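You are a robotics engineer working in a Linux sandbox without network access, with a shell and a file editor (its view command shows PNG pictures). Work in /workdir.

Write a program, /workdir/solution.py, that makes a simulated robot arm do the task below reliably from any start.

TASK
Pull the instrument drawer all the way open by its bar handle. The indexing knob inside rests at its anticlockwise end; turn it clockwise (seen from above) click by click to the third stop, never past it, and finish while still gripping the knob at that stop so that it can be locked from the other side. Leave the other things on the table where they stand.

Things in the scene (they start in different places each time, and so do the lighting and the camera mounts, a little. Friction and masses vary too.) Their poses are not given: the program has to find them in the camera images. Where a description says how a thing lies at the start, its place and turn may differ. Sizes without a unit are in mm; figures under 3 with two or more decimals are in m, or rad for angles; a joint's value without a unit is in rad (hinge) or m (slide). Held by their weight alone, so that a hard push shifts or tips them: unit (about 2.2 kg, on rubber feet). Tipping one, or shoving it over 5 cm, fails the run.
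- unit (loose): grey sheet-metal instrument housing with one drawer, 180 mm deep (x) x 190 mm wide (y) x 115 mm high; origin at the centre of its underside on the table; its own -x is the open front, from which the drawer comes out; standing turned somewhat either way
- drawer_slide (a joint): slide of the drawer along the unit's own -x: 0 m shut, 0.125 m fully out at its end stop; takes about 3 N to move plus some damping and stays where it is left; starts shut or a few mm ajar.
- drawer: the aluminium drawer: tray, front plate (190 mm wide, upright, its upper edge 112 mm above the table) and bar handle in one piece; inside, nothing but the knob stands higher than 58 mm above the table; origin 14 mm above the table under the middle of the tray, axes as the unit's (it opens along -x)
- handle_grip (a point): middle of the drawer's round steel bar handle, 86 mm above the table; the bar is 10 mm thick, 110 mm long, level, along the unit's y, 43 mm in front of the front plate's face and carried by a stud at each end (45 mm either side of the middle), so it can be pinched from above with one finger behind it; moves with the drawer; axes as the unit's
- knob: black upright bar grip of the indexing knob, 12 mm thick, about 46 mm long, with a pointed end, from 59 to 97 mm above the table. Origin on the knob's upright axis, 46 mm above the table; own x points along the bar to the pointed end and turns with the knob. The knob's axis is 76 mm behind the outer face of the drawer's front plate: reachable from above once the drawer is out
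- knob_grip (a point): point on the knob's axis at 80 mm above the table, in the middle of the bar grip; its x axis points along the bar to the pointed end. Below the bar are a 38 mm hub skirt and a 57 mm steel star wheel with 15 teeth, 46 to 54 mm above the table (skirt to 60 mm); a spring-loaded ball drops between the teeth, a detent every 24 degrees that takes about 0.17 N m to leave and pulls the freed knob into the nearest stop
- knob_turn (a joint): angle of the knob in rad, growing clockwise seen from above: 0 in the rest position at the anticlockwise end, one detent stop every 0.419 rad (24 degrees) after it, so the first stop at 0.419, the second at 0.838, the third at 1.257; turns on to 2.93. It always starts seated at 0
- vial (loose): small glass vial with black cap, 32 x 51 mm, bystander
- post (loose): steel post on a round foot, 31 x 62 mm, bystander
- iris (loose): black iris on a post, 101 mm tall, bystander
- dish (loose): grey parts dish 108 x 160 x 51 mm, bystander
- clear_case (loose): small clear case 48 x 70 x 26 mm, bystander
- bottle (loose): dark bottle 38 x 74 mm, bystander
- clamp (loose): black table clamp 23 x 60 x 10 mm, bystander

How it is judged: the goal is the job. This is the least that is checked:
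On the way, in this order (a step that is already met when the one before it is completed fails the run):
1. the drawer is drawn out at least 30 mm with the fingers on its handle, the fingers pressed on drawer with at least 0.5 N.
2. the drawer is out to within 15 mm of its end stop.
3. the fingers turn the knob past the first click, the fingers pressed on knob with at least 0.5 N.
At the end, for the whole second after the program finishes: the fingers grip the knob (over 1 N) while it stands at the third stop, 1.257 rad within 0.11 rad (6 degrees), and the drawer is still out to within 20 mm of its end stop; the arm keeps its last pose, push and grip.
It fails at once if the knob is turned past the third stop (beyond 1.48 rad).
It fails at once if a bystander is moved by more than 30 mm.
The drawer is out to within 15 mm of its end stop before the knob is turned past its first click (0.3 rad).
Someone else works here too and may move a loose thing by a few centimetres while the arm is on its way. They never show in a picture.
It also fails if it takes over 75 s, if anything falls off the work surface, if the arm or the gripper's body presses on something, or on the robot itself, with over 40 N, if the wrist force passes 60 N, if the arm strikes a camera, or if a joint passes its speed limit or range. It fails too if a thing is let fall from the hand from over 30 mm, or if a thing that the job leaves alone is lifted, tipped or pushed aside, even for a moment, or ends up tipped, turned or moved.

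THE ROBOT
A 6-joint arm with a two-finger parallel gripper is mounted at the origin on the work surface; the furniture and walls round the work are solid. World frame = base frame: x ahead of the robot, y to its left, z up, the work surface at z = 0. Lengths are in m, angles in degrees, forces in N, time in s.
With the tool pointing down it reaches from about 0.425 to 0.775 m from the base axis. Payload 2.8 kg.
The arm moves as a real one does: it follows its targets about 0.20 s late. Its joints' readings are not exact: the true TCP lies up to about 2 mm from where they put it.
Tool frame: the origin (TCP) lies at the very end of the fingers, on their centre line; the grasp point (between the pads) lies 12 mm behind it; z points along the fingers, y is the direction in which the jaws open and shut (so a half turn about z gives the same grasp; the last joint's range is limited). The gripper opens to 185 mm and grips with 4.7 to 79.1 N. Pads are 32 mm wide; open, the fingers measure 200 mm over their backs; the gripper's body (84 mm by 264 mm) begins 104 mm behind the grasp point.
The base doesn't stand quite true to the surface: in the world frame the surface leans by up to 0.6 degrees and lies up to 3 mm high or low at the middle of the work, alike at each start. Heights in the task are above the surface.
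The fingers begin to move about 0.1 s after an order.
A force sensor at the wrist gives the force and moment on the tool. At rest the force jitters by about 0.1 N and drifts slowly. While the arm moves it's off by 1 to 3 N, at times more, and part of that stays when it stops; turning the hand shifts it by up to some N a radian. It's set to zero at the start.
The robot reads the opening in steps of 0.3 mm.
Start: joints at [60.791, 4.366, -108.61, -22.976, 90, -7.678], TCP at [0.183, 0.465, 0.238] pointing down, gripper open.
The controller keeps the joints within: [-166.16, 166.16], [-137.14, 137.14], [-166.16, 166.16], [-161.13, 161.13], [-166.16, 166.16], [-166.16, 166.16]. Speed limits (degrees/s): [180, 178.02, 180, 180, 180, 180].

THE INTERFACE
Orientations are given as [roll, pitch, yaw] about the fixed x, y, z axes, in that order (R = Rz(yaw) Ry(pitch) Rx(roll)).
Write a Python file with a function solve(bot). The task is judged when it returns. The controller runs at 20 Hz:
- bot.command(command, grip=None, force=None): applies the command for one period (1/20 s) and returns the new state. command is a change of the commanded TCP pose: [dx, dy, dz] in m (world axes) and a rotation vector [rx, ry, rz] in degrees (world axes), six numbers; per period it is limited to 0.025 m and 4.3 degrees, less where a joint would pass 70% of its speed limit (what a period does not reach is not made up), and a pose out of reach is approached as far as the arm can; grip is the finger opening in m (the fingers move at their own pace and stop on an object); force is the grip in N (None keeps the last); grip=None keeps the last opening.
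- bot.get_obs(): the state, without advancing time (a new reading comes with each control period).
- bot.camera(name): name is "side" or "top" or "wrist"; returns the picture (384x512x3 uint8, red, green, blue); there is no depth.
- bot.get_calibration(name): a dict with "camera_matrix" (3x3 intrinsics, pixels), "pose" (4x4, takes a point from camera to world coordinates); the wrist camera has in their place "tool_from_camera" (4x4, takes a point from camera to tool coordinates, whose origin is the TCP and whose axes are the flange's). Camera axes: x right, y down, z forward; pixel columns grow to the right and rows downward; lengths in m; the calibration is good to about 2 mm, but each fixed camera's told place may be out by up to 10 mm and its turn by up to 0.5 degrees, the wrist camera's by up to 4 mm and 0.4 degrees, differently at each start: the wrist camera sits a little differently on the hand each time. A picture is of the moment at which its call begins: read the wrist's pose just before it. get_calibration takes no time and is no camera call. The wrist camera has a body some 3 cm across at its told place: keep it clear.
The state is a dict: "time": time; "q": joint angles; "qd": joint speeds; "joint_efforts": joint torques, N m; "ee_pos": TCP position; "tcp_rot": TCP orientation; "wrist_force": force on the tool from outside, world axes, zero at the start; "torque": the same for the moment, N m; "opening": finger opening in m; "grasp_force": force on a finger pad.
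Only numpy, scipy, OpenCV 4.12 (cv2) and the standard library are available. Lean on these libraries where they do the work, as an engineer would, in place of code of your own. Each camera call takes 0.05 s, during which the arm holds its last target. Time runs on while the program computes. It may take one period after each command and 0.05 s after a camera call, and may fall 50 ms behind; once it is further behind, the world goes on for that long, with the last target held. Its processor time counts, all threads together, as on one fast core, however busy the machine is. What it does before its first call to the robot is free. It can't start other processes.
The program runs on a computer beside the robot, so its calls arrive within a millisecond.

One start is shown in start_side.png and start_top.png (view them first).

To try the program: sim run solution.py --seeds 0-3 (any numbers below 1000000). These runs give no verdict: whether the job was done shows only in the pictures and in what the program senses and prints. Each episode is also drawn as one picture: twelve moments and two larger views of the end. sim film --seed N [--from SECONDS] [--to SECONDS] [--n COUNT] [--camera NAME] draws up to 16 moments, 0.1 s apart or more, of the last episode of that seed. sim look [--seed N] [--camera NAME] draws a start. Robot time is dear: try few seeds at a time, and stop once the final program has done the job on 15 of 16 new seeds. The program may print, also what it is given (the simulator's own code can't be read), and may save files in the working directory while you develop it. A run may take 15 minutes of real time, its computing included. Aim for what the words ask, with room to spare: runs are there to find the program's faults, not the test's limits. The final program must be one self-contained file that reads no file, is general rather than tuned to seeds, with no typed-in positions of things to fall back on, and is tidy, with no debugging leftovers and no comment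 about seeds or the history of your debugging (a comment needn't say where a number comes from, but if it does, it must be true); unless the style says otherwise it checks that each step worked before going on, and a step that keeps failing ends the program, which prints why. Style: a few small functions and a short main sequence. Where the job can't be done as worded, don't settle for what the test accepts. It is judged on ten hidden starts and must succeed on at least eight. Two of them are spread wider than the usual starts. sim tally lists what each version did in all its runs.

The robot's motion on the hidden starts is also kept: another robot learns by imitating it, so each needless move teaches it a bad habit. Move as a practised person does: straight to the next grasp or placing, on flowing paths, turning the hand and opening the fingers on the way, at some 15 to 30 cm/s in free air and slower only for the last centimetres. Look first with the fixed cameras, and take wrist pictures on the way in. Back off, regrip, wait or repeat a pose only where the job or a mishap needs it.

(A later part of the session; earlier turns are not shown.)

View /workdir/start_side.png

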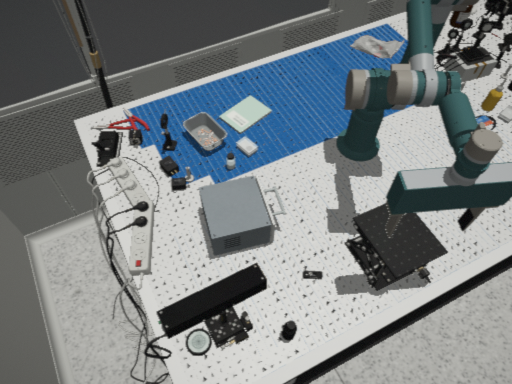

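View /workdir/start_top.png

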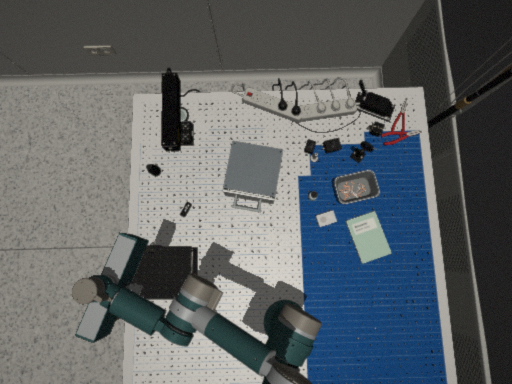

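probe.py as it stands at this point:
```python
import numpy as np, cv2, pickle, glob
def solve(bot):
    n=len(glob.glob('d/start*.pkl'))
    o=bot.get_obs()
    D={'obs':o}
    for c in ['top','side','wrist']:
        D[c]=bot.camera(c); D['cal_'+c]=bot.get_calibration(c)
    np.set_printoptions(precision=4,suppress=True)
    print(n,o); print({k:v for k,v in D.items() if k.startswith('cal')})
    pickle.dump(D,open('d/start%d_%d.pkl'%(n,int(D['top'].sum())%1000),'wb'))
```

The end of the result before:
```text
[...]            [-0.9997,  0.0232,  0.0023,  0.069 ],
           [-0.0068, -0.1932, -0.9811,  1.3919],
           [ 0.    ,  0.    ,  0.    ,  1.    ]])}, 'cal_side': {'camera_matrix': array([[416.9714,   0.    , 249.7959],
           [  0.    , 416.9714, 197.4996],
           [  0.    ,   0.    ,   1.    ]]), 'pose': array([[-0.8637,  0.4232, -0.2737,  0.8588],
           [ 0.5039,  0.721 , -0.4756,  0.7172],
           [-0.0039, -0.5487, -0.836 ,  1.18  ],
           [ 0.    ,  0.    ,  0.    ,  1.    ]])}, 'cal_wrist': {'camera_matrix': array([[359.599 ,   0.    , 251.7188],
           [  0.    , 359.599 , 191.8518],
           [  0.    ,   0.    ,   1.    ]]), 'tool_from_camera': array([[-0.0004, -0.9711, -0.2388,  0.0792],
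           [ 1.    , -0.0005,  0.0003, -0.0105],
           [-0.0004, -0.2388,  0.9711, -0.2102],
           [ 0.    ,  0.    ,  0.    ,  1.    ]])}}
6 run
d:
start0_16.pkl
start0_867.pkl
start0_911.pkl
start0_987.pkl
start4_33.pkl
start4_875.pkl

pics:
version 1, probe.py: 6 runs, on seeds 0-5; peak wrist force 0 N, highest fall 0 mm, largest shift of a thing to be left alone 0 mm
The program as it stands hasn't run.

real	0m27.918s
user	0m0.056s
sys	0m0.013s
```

```bash
cd /workdir; cat > v.py <<'E'
import numpy as np, cv2, pickle, glob
rows=[]
for c in ['top','side']:
  T=[]
  for f in sorted(glob.glob('d/start*.pkl')):
    D=pickle.load(open(f,'rb'))
    K=D['cal_'+c]['camera_matrix'];P=D['cal_'+c]['pose']
    p=K@(np.linalg.inv(P)@[0.65,0.08,0.1,1])[:3];u,v=(p[:2]/p[2]).astype(int)
    T.append(cv2.resize(D[c][v-75:v+75,u-75:u+75,::-1],None,fx=3.4,fy=3.4,interpolation=cv2.INTER_CUBIC))
  cv2.imwrite('v_%s.png'%c,np.vstack([np.hstack(T[:3]),np.hstack(T[3:])]))
cv2.imwrite('v_w.png',D['wrist'][...,::-1])
E
python3 v.py
```

View /workdir/v_top.png

View /workdir/v_side.png

View /workdir/v_w.png

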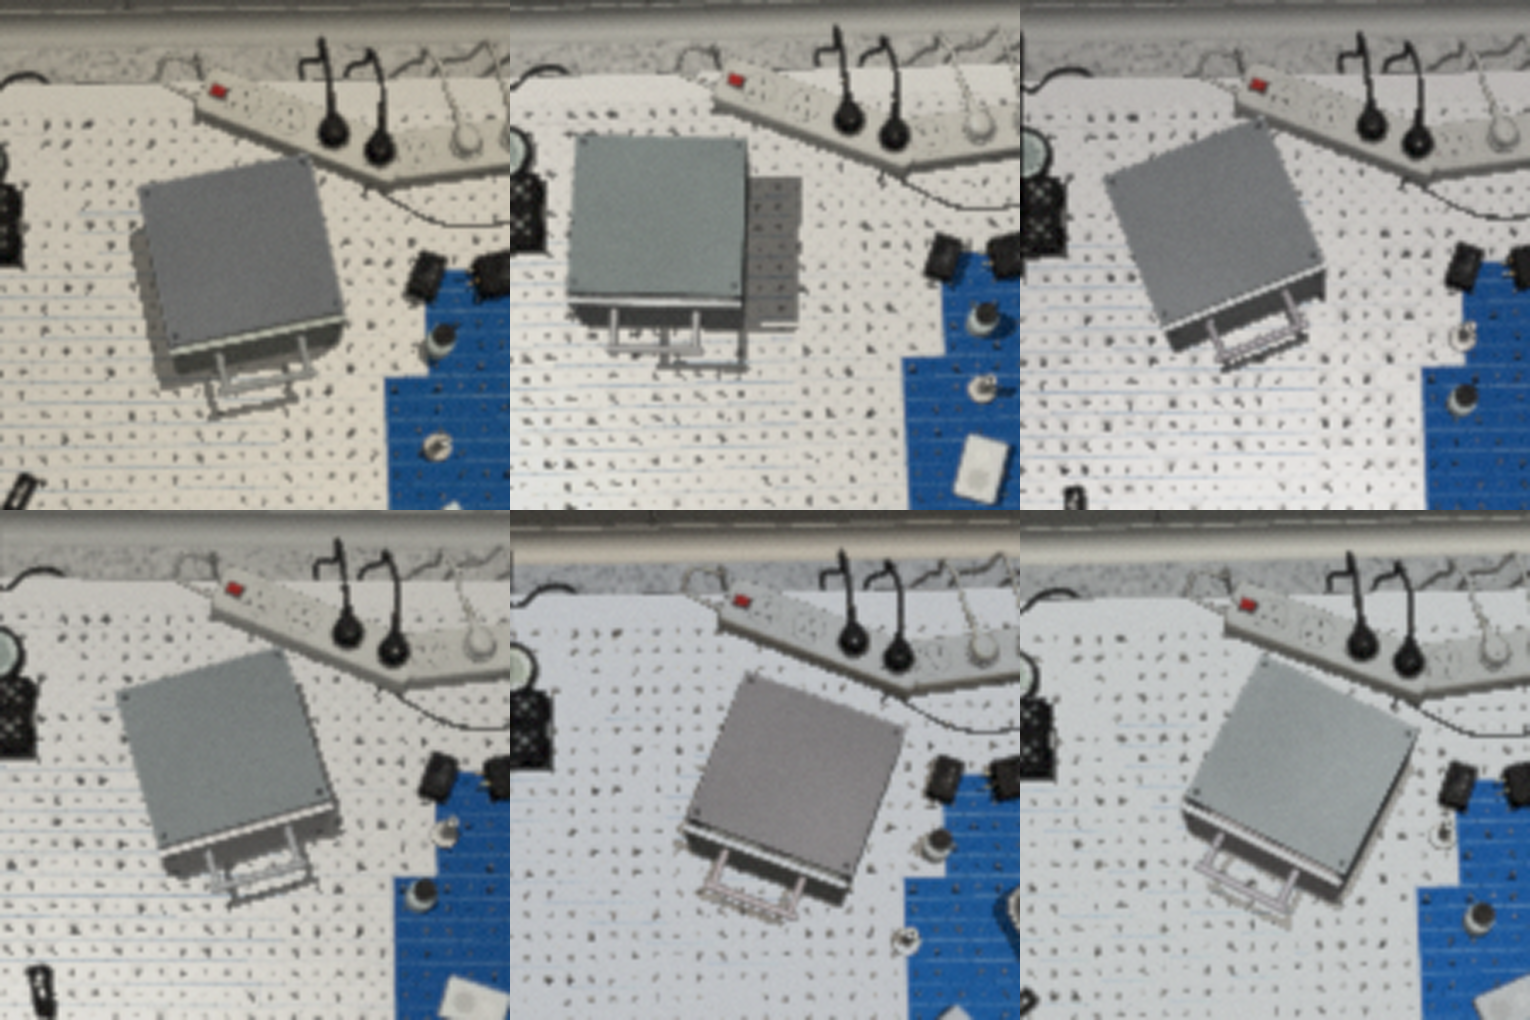

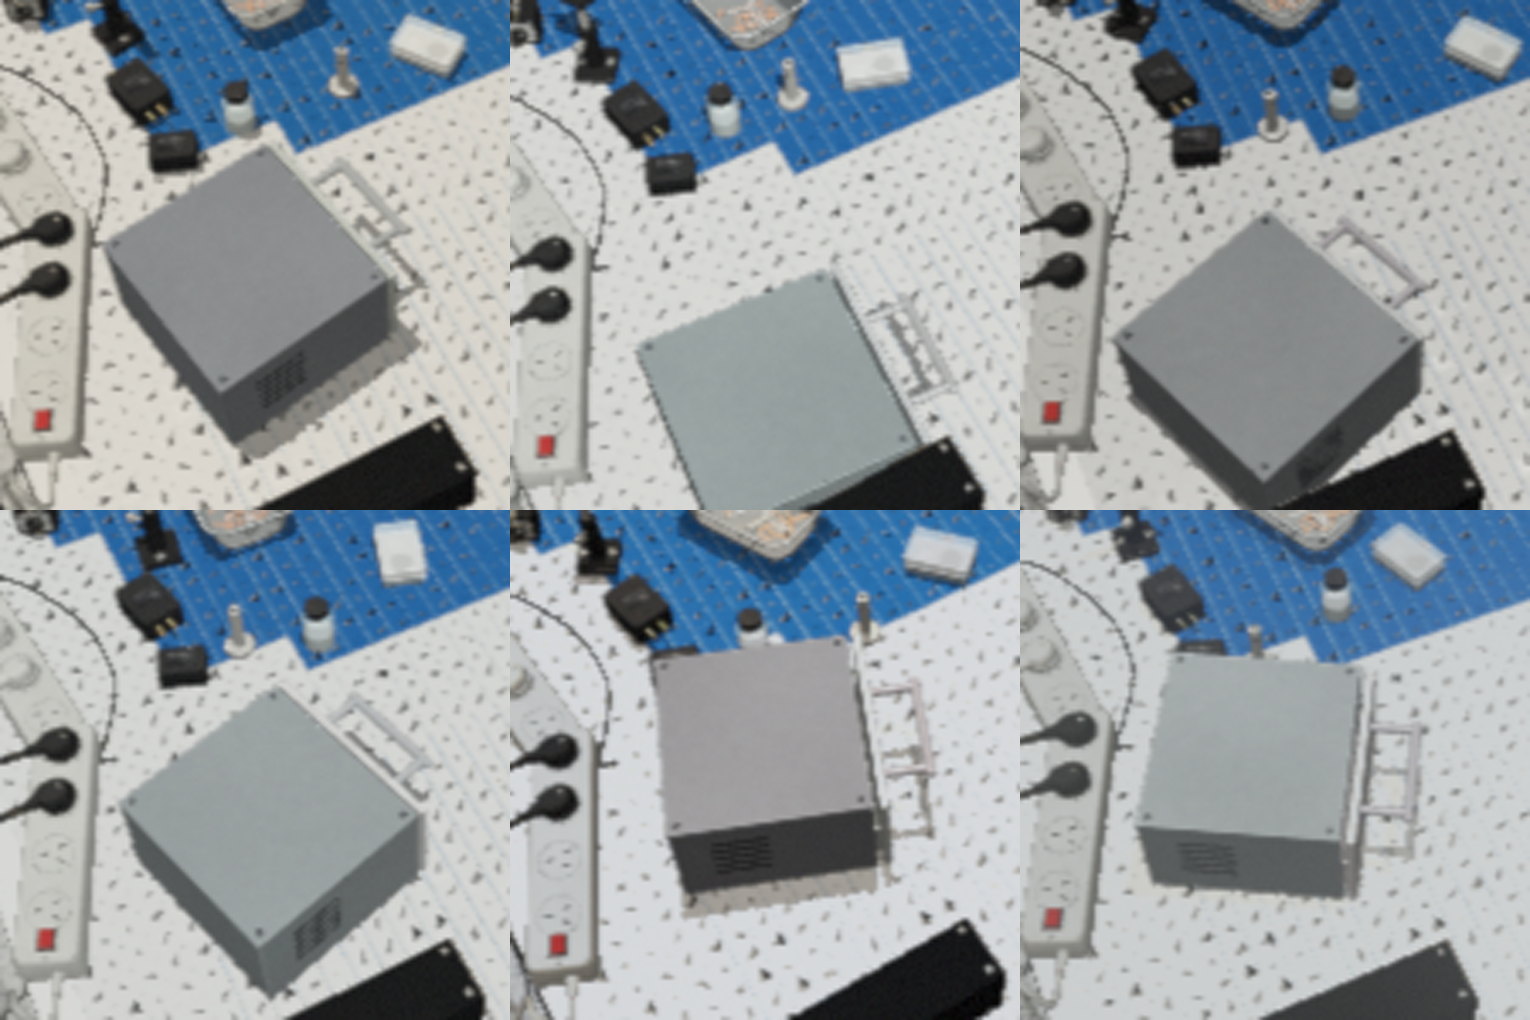

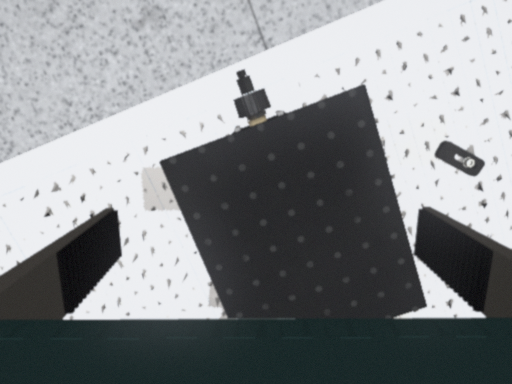

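```bash
cd /workdir; cat > lid.py <<'E'
import numpy as np, cv2
from scipy.spatial.transform import Rotation as Rot
def axes(yaw): 
    c,s=np.cos(yaw),np.sin(yaw); return np.array([[c,-s,0],[s,c,0],[0,0,1.]])
def plan(img,K,P,origin,yaw,half,step):
    n=int(half/step); A=axes(yaw)
    M=np.column_stack([A[:,0]*step,A[:,1]*step,origin-A@[n*step,n*step,0]-P[:3,3]])
    return cv2.warpPerspective(img,K@P[:3,:3].T@M,(2*n+1,2*n+1),flags=cv2.INTER_LINEAR|cv2.WARP_INVERSE_MAP,borderMode=cv2.BORDER_REPLICATE)
def search(views,origin,yaws,half,step=0.005):
    best=[];a,b=18,19
    for yaw in yaws:
        S=0
        for img,K,P in views:
            g=plan(img,K,P,origin,yaw,half,step).astype(np.float32)
            gx=np.minimum(np.abs(cv2.Sobel(g,-1,1,0)).max(2)/8,10);gy=np.minimum(np.abs(cv2.Sobel(g,-1,0,1)).max(2)/8,10)
            ex=cv2.blur(gx-gy*.5,(1,2*b-1));ey=cv2.blur(gy-gx*.5,(2*a-1,1))
            S=S+(np.roll(ex,a,1)+np.roll(ex,-a,1)+np.roll(ey,b,0)+np.roll(ey,-b,0))/4-2*cv2.blur(gx+gy,(2*a-5,2*b-5))
        _,m,_,loc=cv2.minMaxLoc(S[20:-20,20:-20]);n=int(half/step)
        best.append((m,origin+axes(yaw)@[(loc[0]+20-n)*step,(loc[1]+20-n)*step,0],yaw))
    return max(best,key=lambda t:t[0])
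if __name__=='__main__':
  import pickle,glob,time
  for f in sorted(glob.glob('d/start*.pkl')):
    D=pickle.load(open(f,'rb'))
    V=[(D[c],D['cal_'+c]['camera_matrix'],D['cal_'+c]['pose']) for c in ['top','side']]
    for v in [V,V[:1],V[1:]]:
        t=time.process_time();m,p,y=search(v,np.array([.6,0,.115]),np.radians(np.arange(-45,46,3)),.45);print(round(m,1),p.round(3),round(np.degrees(y)),round(time.process_time()-t,2),end=' | ')
    print()
E
python3 lid.py
```

```text
6.8 [0.663 0.09  0.115] 12 0.38 | 4.2 [0.656 0.095 0.115] 9 0.18 | 6.8 [0.664 0.085 0.115] 12 0.18 | 
9.6 [0.701 0.205 0.115] -3 0.35 | 5.2 [0.696 0.2   0.115] -3 0.17 | 6.1 [0.701 0.21  0.115] -3 0.17 | 
11.2 [0.689 0.158 0.115] 21 0.35 | 5.0 [0.688 0.146 0.115] 21 0.17 | 6.9 [0.694 0.159 0.115] 21 0.17 | 
7.7 [0.664 0.126 0.115] 18 0.34 | 5.0 [0.672 0.118 0.115] 18 0.17 | 6.7 [0.663 0.131 0.115] 18 0.17 | 
9.7 [0.636 0.051 0.115] -21 0.35 | 5.2 [0.636 0.051 0.115] -21 0.17 | 5.3 [0.647 0.052 0.115] -21 0.17 | 
8.3 [0.659 0.052 0.115] -30 0.34 | 4.8 [0.65  0.057 0.115] -30 0.17 | 6.0 [0.663 0.058 0.115] -27 0.17 |
```

```bash
cd /workdir; (sed '/^if __name__/,$d' lid.py; cat <<'E'
import pickle,os
def solve(bot):
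    V=[]
    for c in ['top','side']:
        cal=bot.get_calibration(c);V.append((bot.camera(c),cal['camera_matrix'],cal['pose']))
    m,p,yaw=search(V,np.array([.6,0,.115]),np.radians(np.arange(-45,46,3)),.45)
    o=bot.get_obs();cur=np.r_[o['ee_pos'],o['tcp_rot'][2]];L=[];log=[]
    cal=bot.get_calibration('wrist')
    def snap():
        o=bot.get_obs();L.append((o,bot.camera('wrist')))
    def go(g,T,grip,every=5):
        nonlocal cur
        s0=cur.copy();n=int(T*20)
        for i in range(1,n+1):
            t=i/n;q=s0+(g-s0)*(t*t*(3-2*t));d=q-cur;cur=q
            o=bot.command([*d[:3],0,0,d[3]],grip=grip);log.append((cur,o))
            if i%every==0:snap()
    h=p+axes(yaw)@[-.136,0,0];Y=np.degrees(yaw)+90
    go(np.r_[h[:2],.22,Y],2.5,.04)
    go(np.r_[h[:2],.13,Y],1,.04)
    go(cur,.5,.04)
    e=h+axes(yaw)@[-.125,0,0]
    go(np.r_[e[:2],.13,Y],1,.04);go(cur,.5,.04)
    print(p,Y,cur,log[-1][1]['ee_pos'],log[-1][1]['q'])
    pickle.dump(dict(V=V,L=L,log=log,cal=cal,p=p,yaw=yaw),open('d/a_%d_%d.pkl'%(p[0]*1000,p[1]*1000),'wb'))
E
) > probe.py; sim run probe.py --seeds 4-7; ls d pics
```

```text
seed 4: ran (8.09 s, 0.09 s of it while the program computed)
  peaks (forces smoothed over 0.04 s; joint_speed as a share of its limit): {'wrist_N': 1.23, 'joint_speed': 0.19}
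  printed:
    [0.65915064 0.05245191 0.115     ] 60.0 [ 0.433118    0.18295191  0.13       60.        ] [0.43351036 0.18323483 0.13072688] [  14.75049028   11.42220655 -127.73123029  -49.14901099   89.99998608
      -45.23367703]
seed 5: ran (8.06 s, 0.06 s of it while the program computed)
  peaks (forces smoothed over 0.04 s; joint_speed as a share of its limit): {'wrist_N': 1.28, 'joint_speed': 0.19}
  printed:
    [0.63550578 0.05063931 0.115     ] 69.0 [ 0.39184129  0.14417334  0.13       69.        ] [0.39219758 0.14450684 0.13070412] [  11.02732422    4.1473811  -137.02153717  -51.15787789   90.00005242
      -57.96192174]
seed 6: ran (8.06 s, 0.06 s of it while the program computed)
  peaks (forces smoothed over 0.04 s; joint_speed as a share of its limit): {'wrist_N': 1.27, 'joint_speed': 0.23}
  printed:
    [0.61502191 0.19104801 0.115     ] 93.0 [ 0.3543796   0.17738833  0.13       93.        ] [0.35468757 0.17777464 0.13062798] [  16.92445364    0.94894343 -140.53410708  -51.46430563   90.00037615
      -76.07277711]
seed 7: ran (8.0 s)
  peaks (forces smoothed over 0.04 s; joint_speed as a share of its limit): {'wrist_N': 1.29, 'joint_speed': 0.27}
  printed:
    [0.59785294 0.14140506 0.115     ] 99.0 [ 0.34006628  0.10057566  0.13       99.        ] [0.3405368  0.10103998 0.13077228] [   5.68166819   -6.13506237 -146.93343599  -50.80613926   90.00204581
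      -93.31446528]
seed 4 drawn, picture: /workdir/pics/film_10_4.png
seed 5 drawn, picture: /workdir/pics/film_10_5.png
seed 6 drawn, picture: /workdir/pics/film_10_6.png
seed 7 drawn, picture: /workdir/pics/film_10_7.png
4 run
d:
a_597_141.pkl
a_615_191.pkl
a_635_50.pkl
a_659_52.pkl
start0_16.pkl
start0_867.pkl
start0_911.pkl
start0_987.pkl
start4_33.pkl
start4_875.pkl

pics:
film_10_4.png
film_10_5.png
film_10_6.png
film_10_7.png
```

```bash
cd /workdir; cat > v.py <<'E'
import numpy as np, cv2, pickle, glob
R=[]
for f in sorted(glob.glob('d/a_*.pkl')):
    D=pickle.load(open(f,'rb'))
    R.append(np.hstack([D['L'][i][1][...,::-1] for i in (6,9,12,15)]))
cv2.imwrite('v_w.png',np.vstack(R))
for c,o in D['log'][::3]: print(round(o['time'],2),c.round(4),o['ee_pos'].round(4),o['tcp_rot'].round(2),o['wrist_force'].round(1),o['torque'].round(3),round(o['opening'],4))
E
python3 v.py
```

View /workdir/v_w.png

View /workdir/pics/film_10_7.png

```text
0.24 [ 0.1837  0.4643  0.2377 68.4569] [0.1832 0.4647 0.2377] [-1.7999e+02  1.1000e-01  6.8470e+01] [-0.  0.  0.] [-0.005  0.008  0.001] 0.1847
0.39 [ 0.1898  0.4584  0.2374 68.3131] [0.1835 0.4646 0.2381] [-1.7999e+02  7.0000e-02  6.8460e+01] [-0.8  0.1 -0.4] [0.017 0.044 0.   ] 0.1728
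0.59 [ 0.2023  0.4463  0.2368 68.0156] [0.191  0.4597 0.2404] [179.97  -0.2   68.36] [-0.5  0.7  0.2] [0.024 0.022 0.005] 0.1363
0.74 [ 0.2205  0.4289  0.2359 67.5864] [0.2007 0.4493 0.2384] [ 1.7999e+02 -6.0000e-02  6.8130e+01] [-0.5  0.6 -0.1] [0.044 0.049 0.005] 0.1083
0.94 [ 0.2433  0.407   0.2347 67.0475] [0.22   0.4306 0.2371] [ 1.80e+02 -3.00e-02  6.76e+01] [-0.3  1.2 -0.4] [ 0.043  0.055 -0.009] 0.0705
1.14 [ 0.2698  0.3815  0.2334 66.4208] [0.2464 0.4054 0.2357] [ 1.7999e+02 -2.0000e-02  6.6970e+01] [0.5 0.  0. ] [-0.056 -0.06   0.002] 0.0415
1.29 [ 0.2991  0.3533  0.232  65.7283] [0.2666 0.3861 0.2348] [ 1.7999e+02 -3.0000e-02  6.6530e+01] [-0.2  1.3 -0.2] [ 0.048  0.059 -0.009] 0.0399
1.49 [ 0.3302  0.3234  0.2304 64.9918] [0.2996 0.3543 0.2332] [ 1.7999e+02 -3.0000e-02  6.5670e+01] [ 0.4  0.3 -1.6] [0.005 0.014 0.006] 0.0399
1.64 [ 0.3623  0.2926  0.2289 64.2335] [0.3247 0.3303 0.2322] [ 1.7997e+02 -6.0000e-02  6.5160e+01] [-0.6  0.2  0.1] [ 0.05   0.039 -0.004] 0.0399
1.84 [ 0.3944  0.2617  0.2273 63.4751] [0.3586 0.2958 0.2312] [ 1.7991e+02 -1.4000e-01  6.4260e+01] [0.4 0.7 0.7] [0.041 0.028 0.014] 0.0399
2.04 [ 0.4255  0.2318  0.2257 62.7387] [0.3941 0.2597 0.2274] [-1.7995e+02  8.0000e-02  6.3380e+01] [ 1.  -0.9  0.5] [-0.085 -0.104  0.002] 0.0399
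2.19 [ 0.4548  0.2036  0.2243 62.0462] [0.4179 0.2365 0.2263] [-1.7994e+02  7.0000e-02  6.2830e+01] [-0.5  0.4  0.3] [0.039 0.039 0.013] 0.0399
2.39 [ 0.4813  0.1782  0.223  61.4195] [0.4515 0.2043 0.2247] [-1.7993e+02  7.0000e-02  6.1960e+01] [ 0.3  0.1 -0.5] [ 0.007 -0.02  -0.001] 0.0399
2.54 [ 0.5041  0.1563  0.2218 60.8806] [0.4732 0.1835 0.2239] [-1.7996e+02  4.0000e-02  6.1510e+01] [-0.8  0.3  0.2] [ 0.013  0.017 -0.017] 0.0399
2.74 [ 0.5223  0.1388  0.2209 60.4514] [0.5007 0.1591 0.2236] [ 1.7986e+02 -1.2000e-01  6.0870e+01] [-0.4  0.7  0.1] [ 0.009  0.016 -0.003] 0.0399
2.94 [ 0.5349  0.1267  0.2203 60.1539] [0.5226 0.1394 0.2223] [ 1.7991e+02 -7.0000e-02  6.0420e+01] [0.7 1.  0.1] [-0.053 -0.052  0.002] 0.0399
3.09 [ 0.5409  0.1209  0.22   60.01  ] [0.5324 0.1298 0.2213] [ 1.7998e+02 -2.0000e-02  6.0200e+01] [-0.3  0.1 -0.5] [-0.02  -0.005 -0.01 ] 0.0399
3.29 [ 0.5414  0.1205  0.2175 60.    ] [0.54   0.1226 0.2209] [ 1.7998e+02 -2.0000e-02  6.0030e+01] [0.2 0.4 0.2] [-0.023 -0.03  -0.004] 0.0399
3.44 [ 0.5414  0.1205  0.2059 60.    ] [0.5414 0.1215 0.2192] [-1.7999e+02  1.0000e-02  6.0030e+01] [0.3 0.2 0.2] [ 0.012  0.032 -0.006] 0.0399
3.64 [ 0.5414  0.1205  0.1883 60.    ] [0.5426 0.1212 0.2085] [ 1.7989e+02 -8.0000e-02  6.0020e+01] [-0.2  1.1 -0.3] [0.017 0.013 0.003] 0.0399
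3.84 [ 0.5414  0.1205  0.1683 60.    ] [0.542  0.1211 0.1876] [180.    -0.    60.02] [-0.3  0.5  0. ] [ 0.005 -0.     0.006] 0.0399
3.99 [ 0.5414  0.1205  0.1494 60.    ] [0.5423 0.1211 0.1728] [ 1.7997e+02 -2.0000e-02  6.0020e+01] [-0.2 -0.2  0.1] [ 0.009 -0.018  0.008] 0.0399
4.19 [ 0.5414  0.1205  0.1355 60.    ] [0.5414 0.121  0.1508] [-1.7989e+02  8.0000e-02  6.0020e+01] [-0.3 -0.4 -0.9] [ 0.003  0.016 -0.007] 0.0399
4.34 [ 0.5414  0.1205  0.13   60.    ] [0.5418 0.1211 0.1398] [-1.7998e+02  2.0000e-02  6.0020e+01] [-0.   0.4 -0.6] [ 0.012 -0.004 -0.006] 0.0399
4.54 [ 0.5414  0.1205  0.13   60.    ] [0.5414 0.121  0.1319] [-1.7995e+02  4.0000e-02  6.0020e+01] [-0.2  0.5 -0.5] [ 0.012 -0.    -0.   ] 0.0399
4.74 [ 0.5414  0.1205  0.13   60.    ] [0.5419 0.121  0.1314] [ 1.7996e+02 -3.0000e-02  6.0020e+01] [0.  0.4 0.1] [ 0.001 -0.009  0.005] 0.0399
4.89 [ 0.5414  0.1205  0.13   60.    ] [0.5418 0.1208 0.1311] [ 1.7997e+02 -2.0000e-02  5.9990e+01] [-0.1  0.5  0.1] [ 0.003 -0.008 -0.007] 0.0399
5.09 [ 0.5383  0.1222  0.13   60.    ] [0.5417 0.1207 0.1309] [ 1.7999e+02 -1.0000e-02  5.9990e+01] [-0.2  0.6  0.1] [ 0.02  -0.008  0.   ] 0.0399
5.24 [ 0.5245  0.1302  0.13   60.    ] [0.5386 0.1208 0.1286] [-1.7983e+02  1.2000e-01  5.9940e+01] [ 1.1 -0.1 -0.8] [-0.058 -0.064  0.001] 0.0399
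5.44 [ 0.5033  0.1425  0.13   60.    ] [0.5251 0.1288 0.1293] [-1.7988e+02  9.0000e-02  5.9870e+01] [ 0.  -0.  -0.1] [-0.025 -0.064 -0.006] 0.0399
5.64 [ 0.4792  0.1564  0.13   60.    ] [0.5013 0.1437 0.1303] [-1.7995e+02  4.0000e-02  5.9970e+01] [-0.4  1.5  0.2] [ 0.059  0.065 -0.003] 0.0399
5.79 [ 0.4565  0.1695  0.13   60.    ] [0.4835 0.1542 0.1305] [-1.7997e+02  2.0000e-02  5.9970e+01] [0.3 0.1 0.9] [-0.02  -0.027 -0.005] 0.0399
5.99 [ 0.4397  0.1792  0.13   60.    ] [0.4577 0.1689 0.1305] [-1.7995e+02  4.0000e-02  6.0020e+01] [-0.5  0.1  0. ] [ 0.015  0.041 -0.004] 0.0399
6.14 [ 0.4331  0.183   0.13   60.    ] [0.4443 0.177  0.1307] [-1.7999e+02  1.0000e-02  6.0010e+01] [-0.2  0.6 -0.7] [0.023 0.03  0.011] 0.0399
6.34 [ 0.4331  0.183   0.13   60.    ] [0.4351 0.1824 0.1308] [-180.      0.     60.03] [-0.5  0.4 -0. ] [0.016 0.04  0.   ] 0.0399
6.54 [ 0.4331  0.183   0.13   60.    ] [0.4338 0.1832 0.1307] [-180.      0.     59.99] [-0.   0.3  0.1] [0.009 0.006 0.001] 0.0399
6.69 [ 0.4331  0.183   0.13   60.    ] [0.4335 0.1832 0.1307] [-1.7999e+02  1.0000e-02  5.9980e+01] [-0.   0.3  0.1] [0.001 0.009 0.005] 0.0399
```

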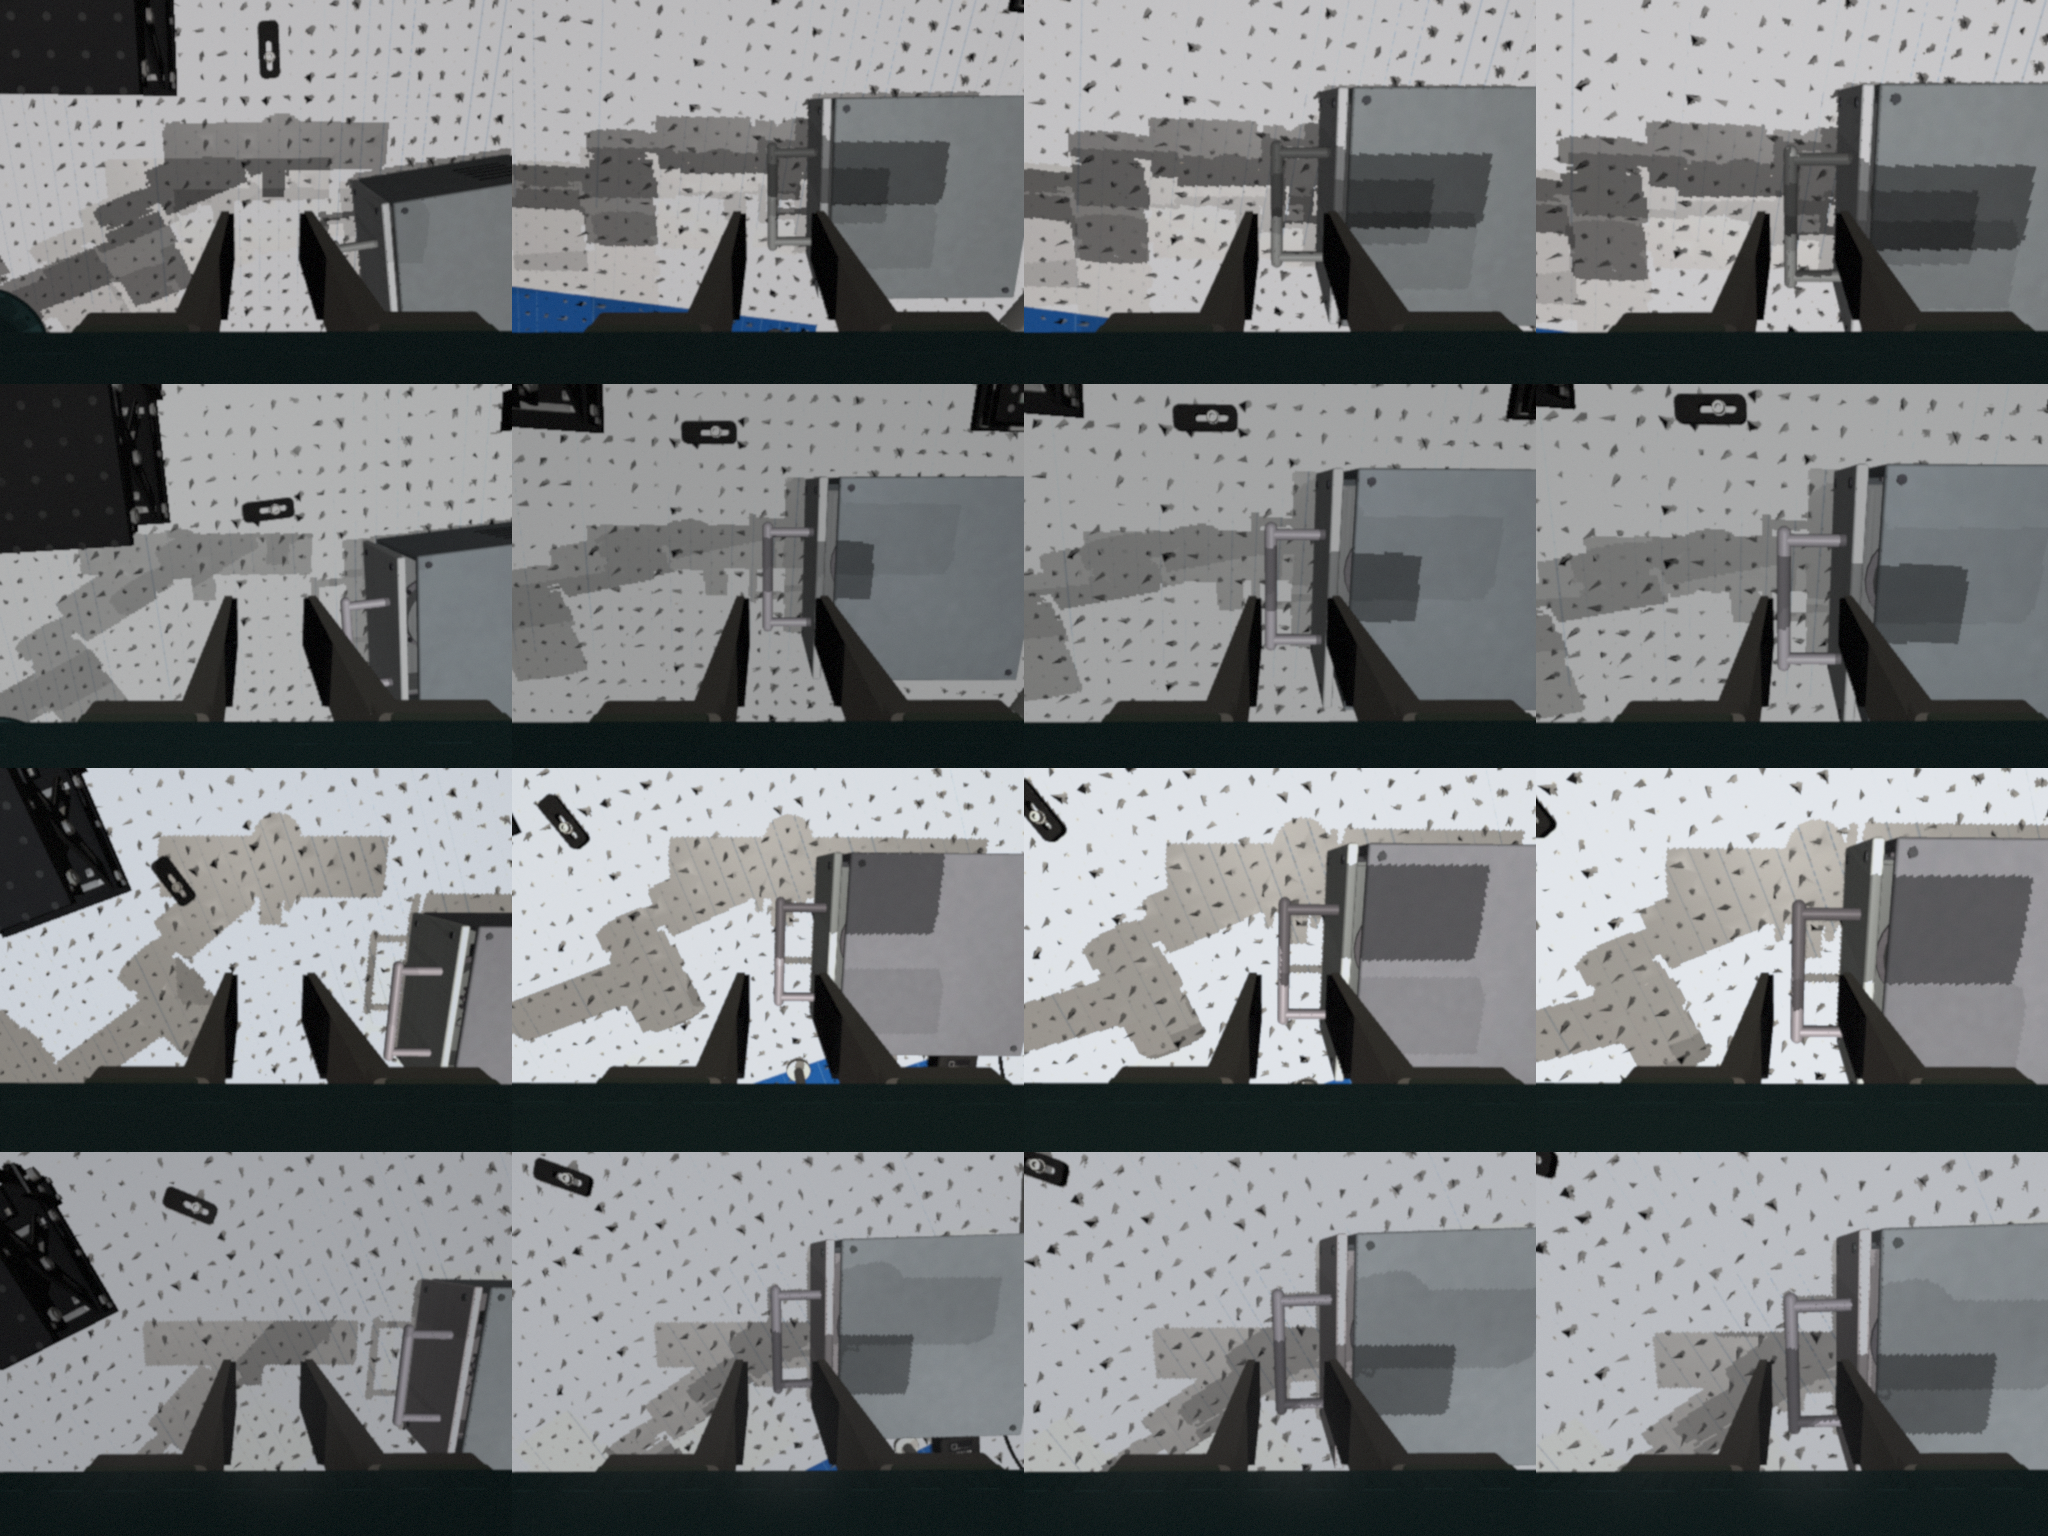

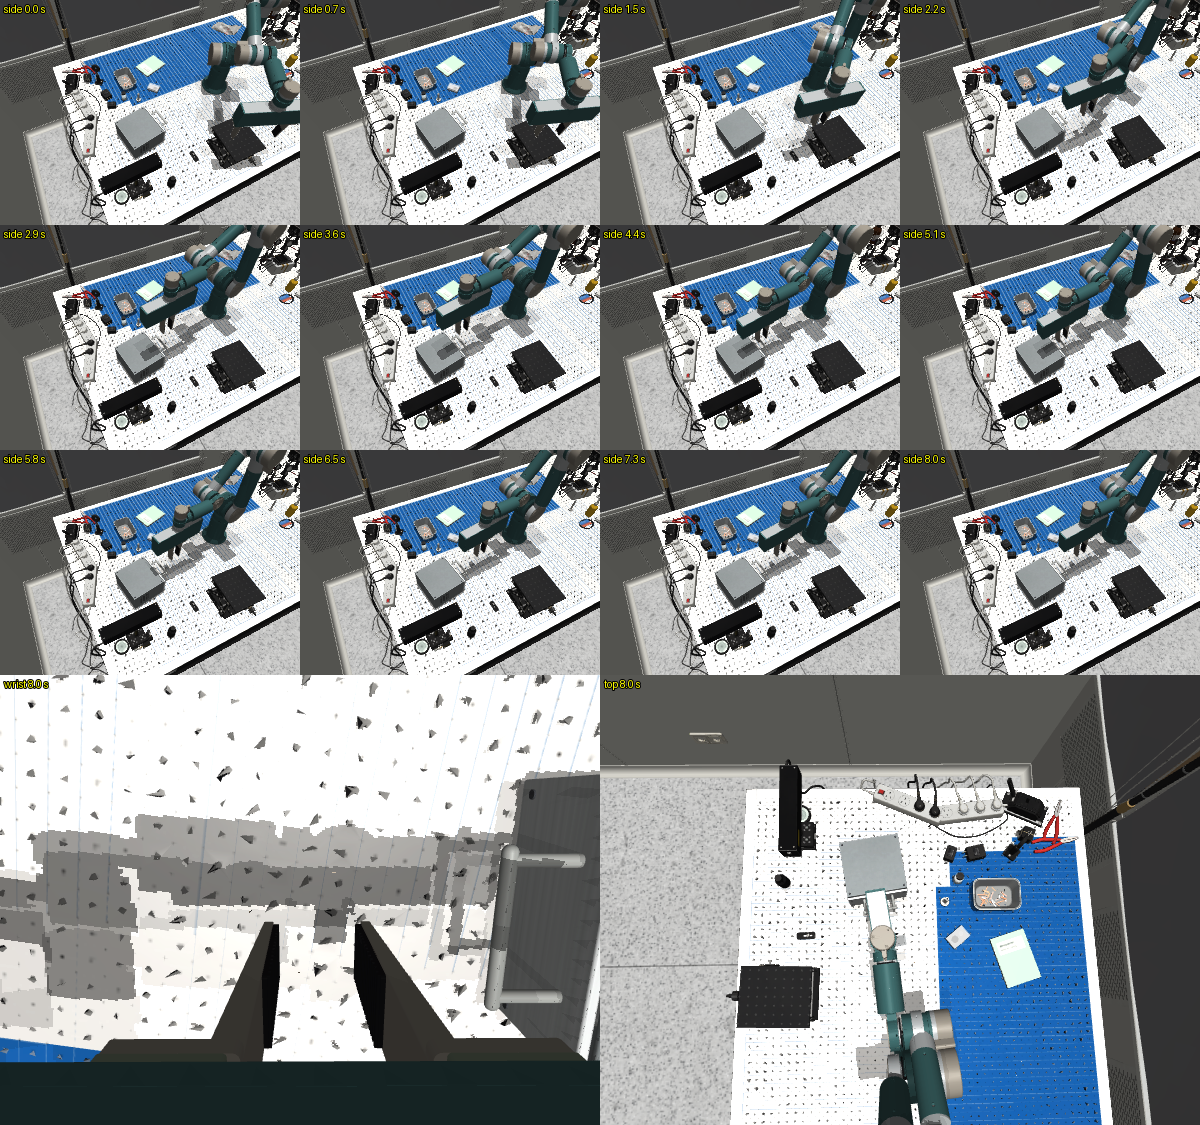

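```bash
cd /workdir; cat > v.py <<'E'
import numpy as np, cv2, pickle, glob
R=[]
for f in sorted(glob.glob('d/a_*.pkl')):
    D=pickle.load(open(f,'rb'))
    im=D['L'][15][1][60:340,170:400,::-1]
    R.append(cv2.resize((255*(im/255)**.7).astype(np.uint8),None,fx=3,fy=3,interpolation=cv2.INTER_CUBIC))
    print(D['cal']['tool_from_camera'][:3,3], D['L'][15][1][[230,280,360]][:,[228,310]].reshape(-1,3).tolist())
cv2.imwrite('v_w.png',np.vstack([np.hstack(R[:2]),np.hstack(R[2:])]))
K=D['cal']['camera_matrix'];T=np.linalg.inv(D['cal']['tool_from_camera'])
for p in [[.016,.02,0],[.016,-.02,0],[-.016,.02,0],[.016,.0275,0],[.016,.0924,0],[.016,-.0924,0],[.042,0,-.116]]:
    q=K@(T@[*p,1])[:3];print(p,q[:2]/q[2])
R=[]
for f in sorted(glob.glob('d/start*.pkl')):
    im=pickle.load(open(f,'rb'))['wrist'][190:290]
    R.append(cv2.resize((255*(np.hstack([im[:,70:140],im[:,400:470]])[...,::-1]/255)**.6).astype(np.uint8),None,fx=4,fy=4,interpolation=cv2.INTER_CUBIC))
cv2.imwrite('v_top.png',np.vstack([np.hstack(R[:3]),np.hstack(R[3:])]))
E
python3 v.py
```

View /workdir/v_w.png

View /workdir/v_top.png

```text
[ 0.07918816 -0.01051414 -0.21020395] [[3, 2, 4], [4, 0, 4], [8, 5, 7], [1, 0, 3], [7, 19, 21], [14, 24, 25]]
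[ 0.07918688 -0.01051653 -0.21019993] [[38, 36, 34], [4, 3, 3], [11, 11, 15], [10, 11, 8], [15, 27, 27], [14, 23, 26]]
[ 0.07918367 -0.01051906 -0.21020041] [[24, 23, 20], [10, 10, 10], [15, 17, 16], [32, 34, 31], [19, 29, 30], [20, 32, 30]]
[ 0.07918846 -0.01051501 -0.21020051] [[27, 25, 28], [21, 20, 21], [28, 28, 27], [26, 26, 28], [16, 26, 26], [19, 29, 28]]
[0.016, 0.02, 0] [301.66983254 210.15981468]
[0.016, -0.02, 0] [236.05397256 210.19210398]
[-0.016, 0.02, 0] [300.00721013 258.8004916 ]
[0.016, 0.0275, 0] [313.97196288 210.15376085]
[0.016, 0.0924, 0] [420.41527521 210.10138052]
[0.016, -0.0924, 0] [117.26999697 210.2505571 ]
[0.042, 0, -0.116] [289.30512798 240.64521525]
```

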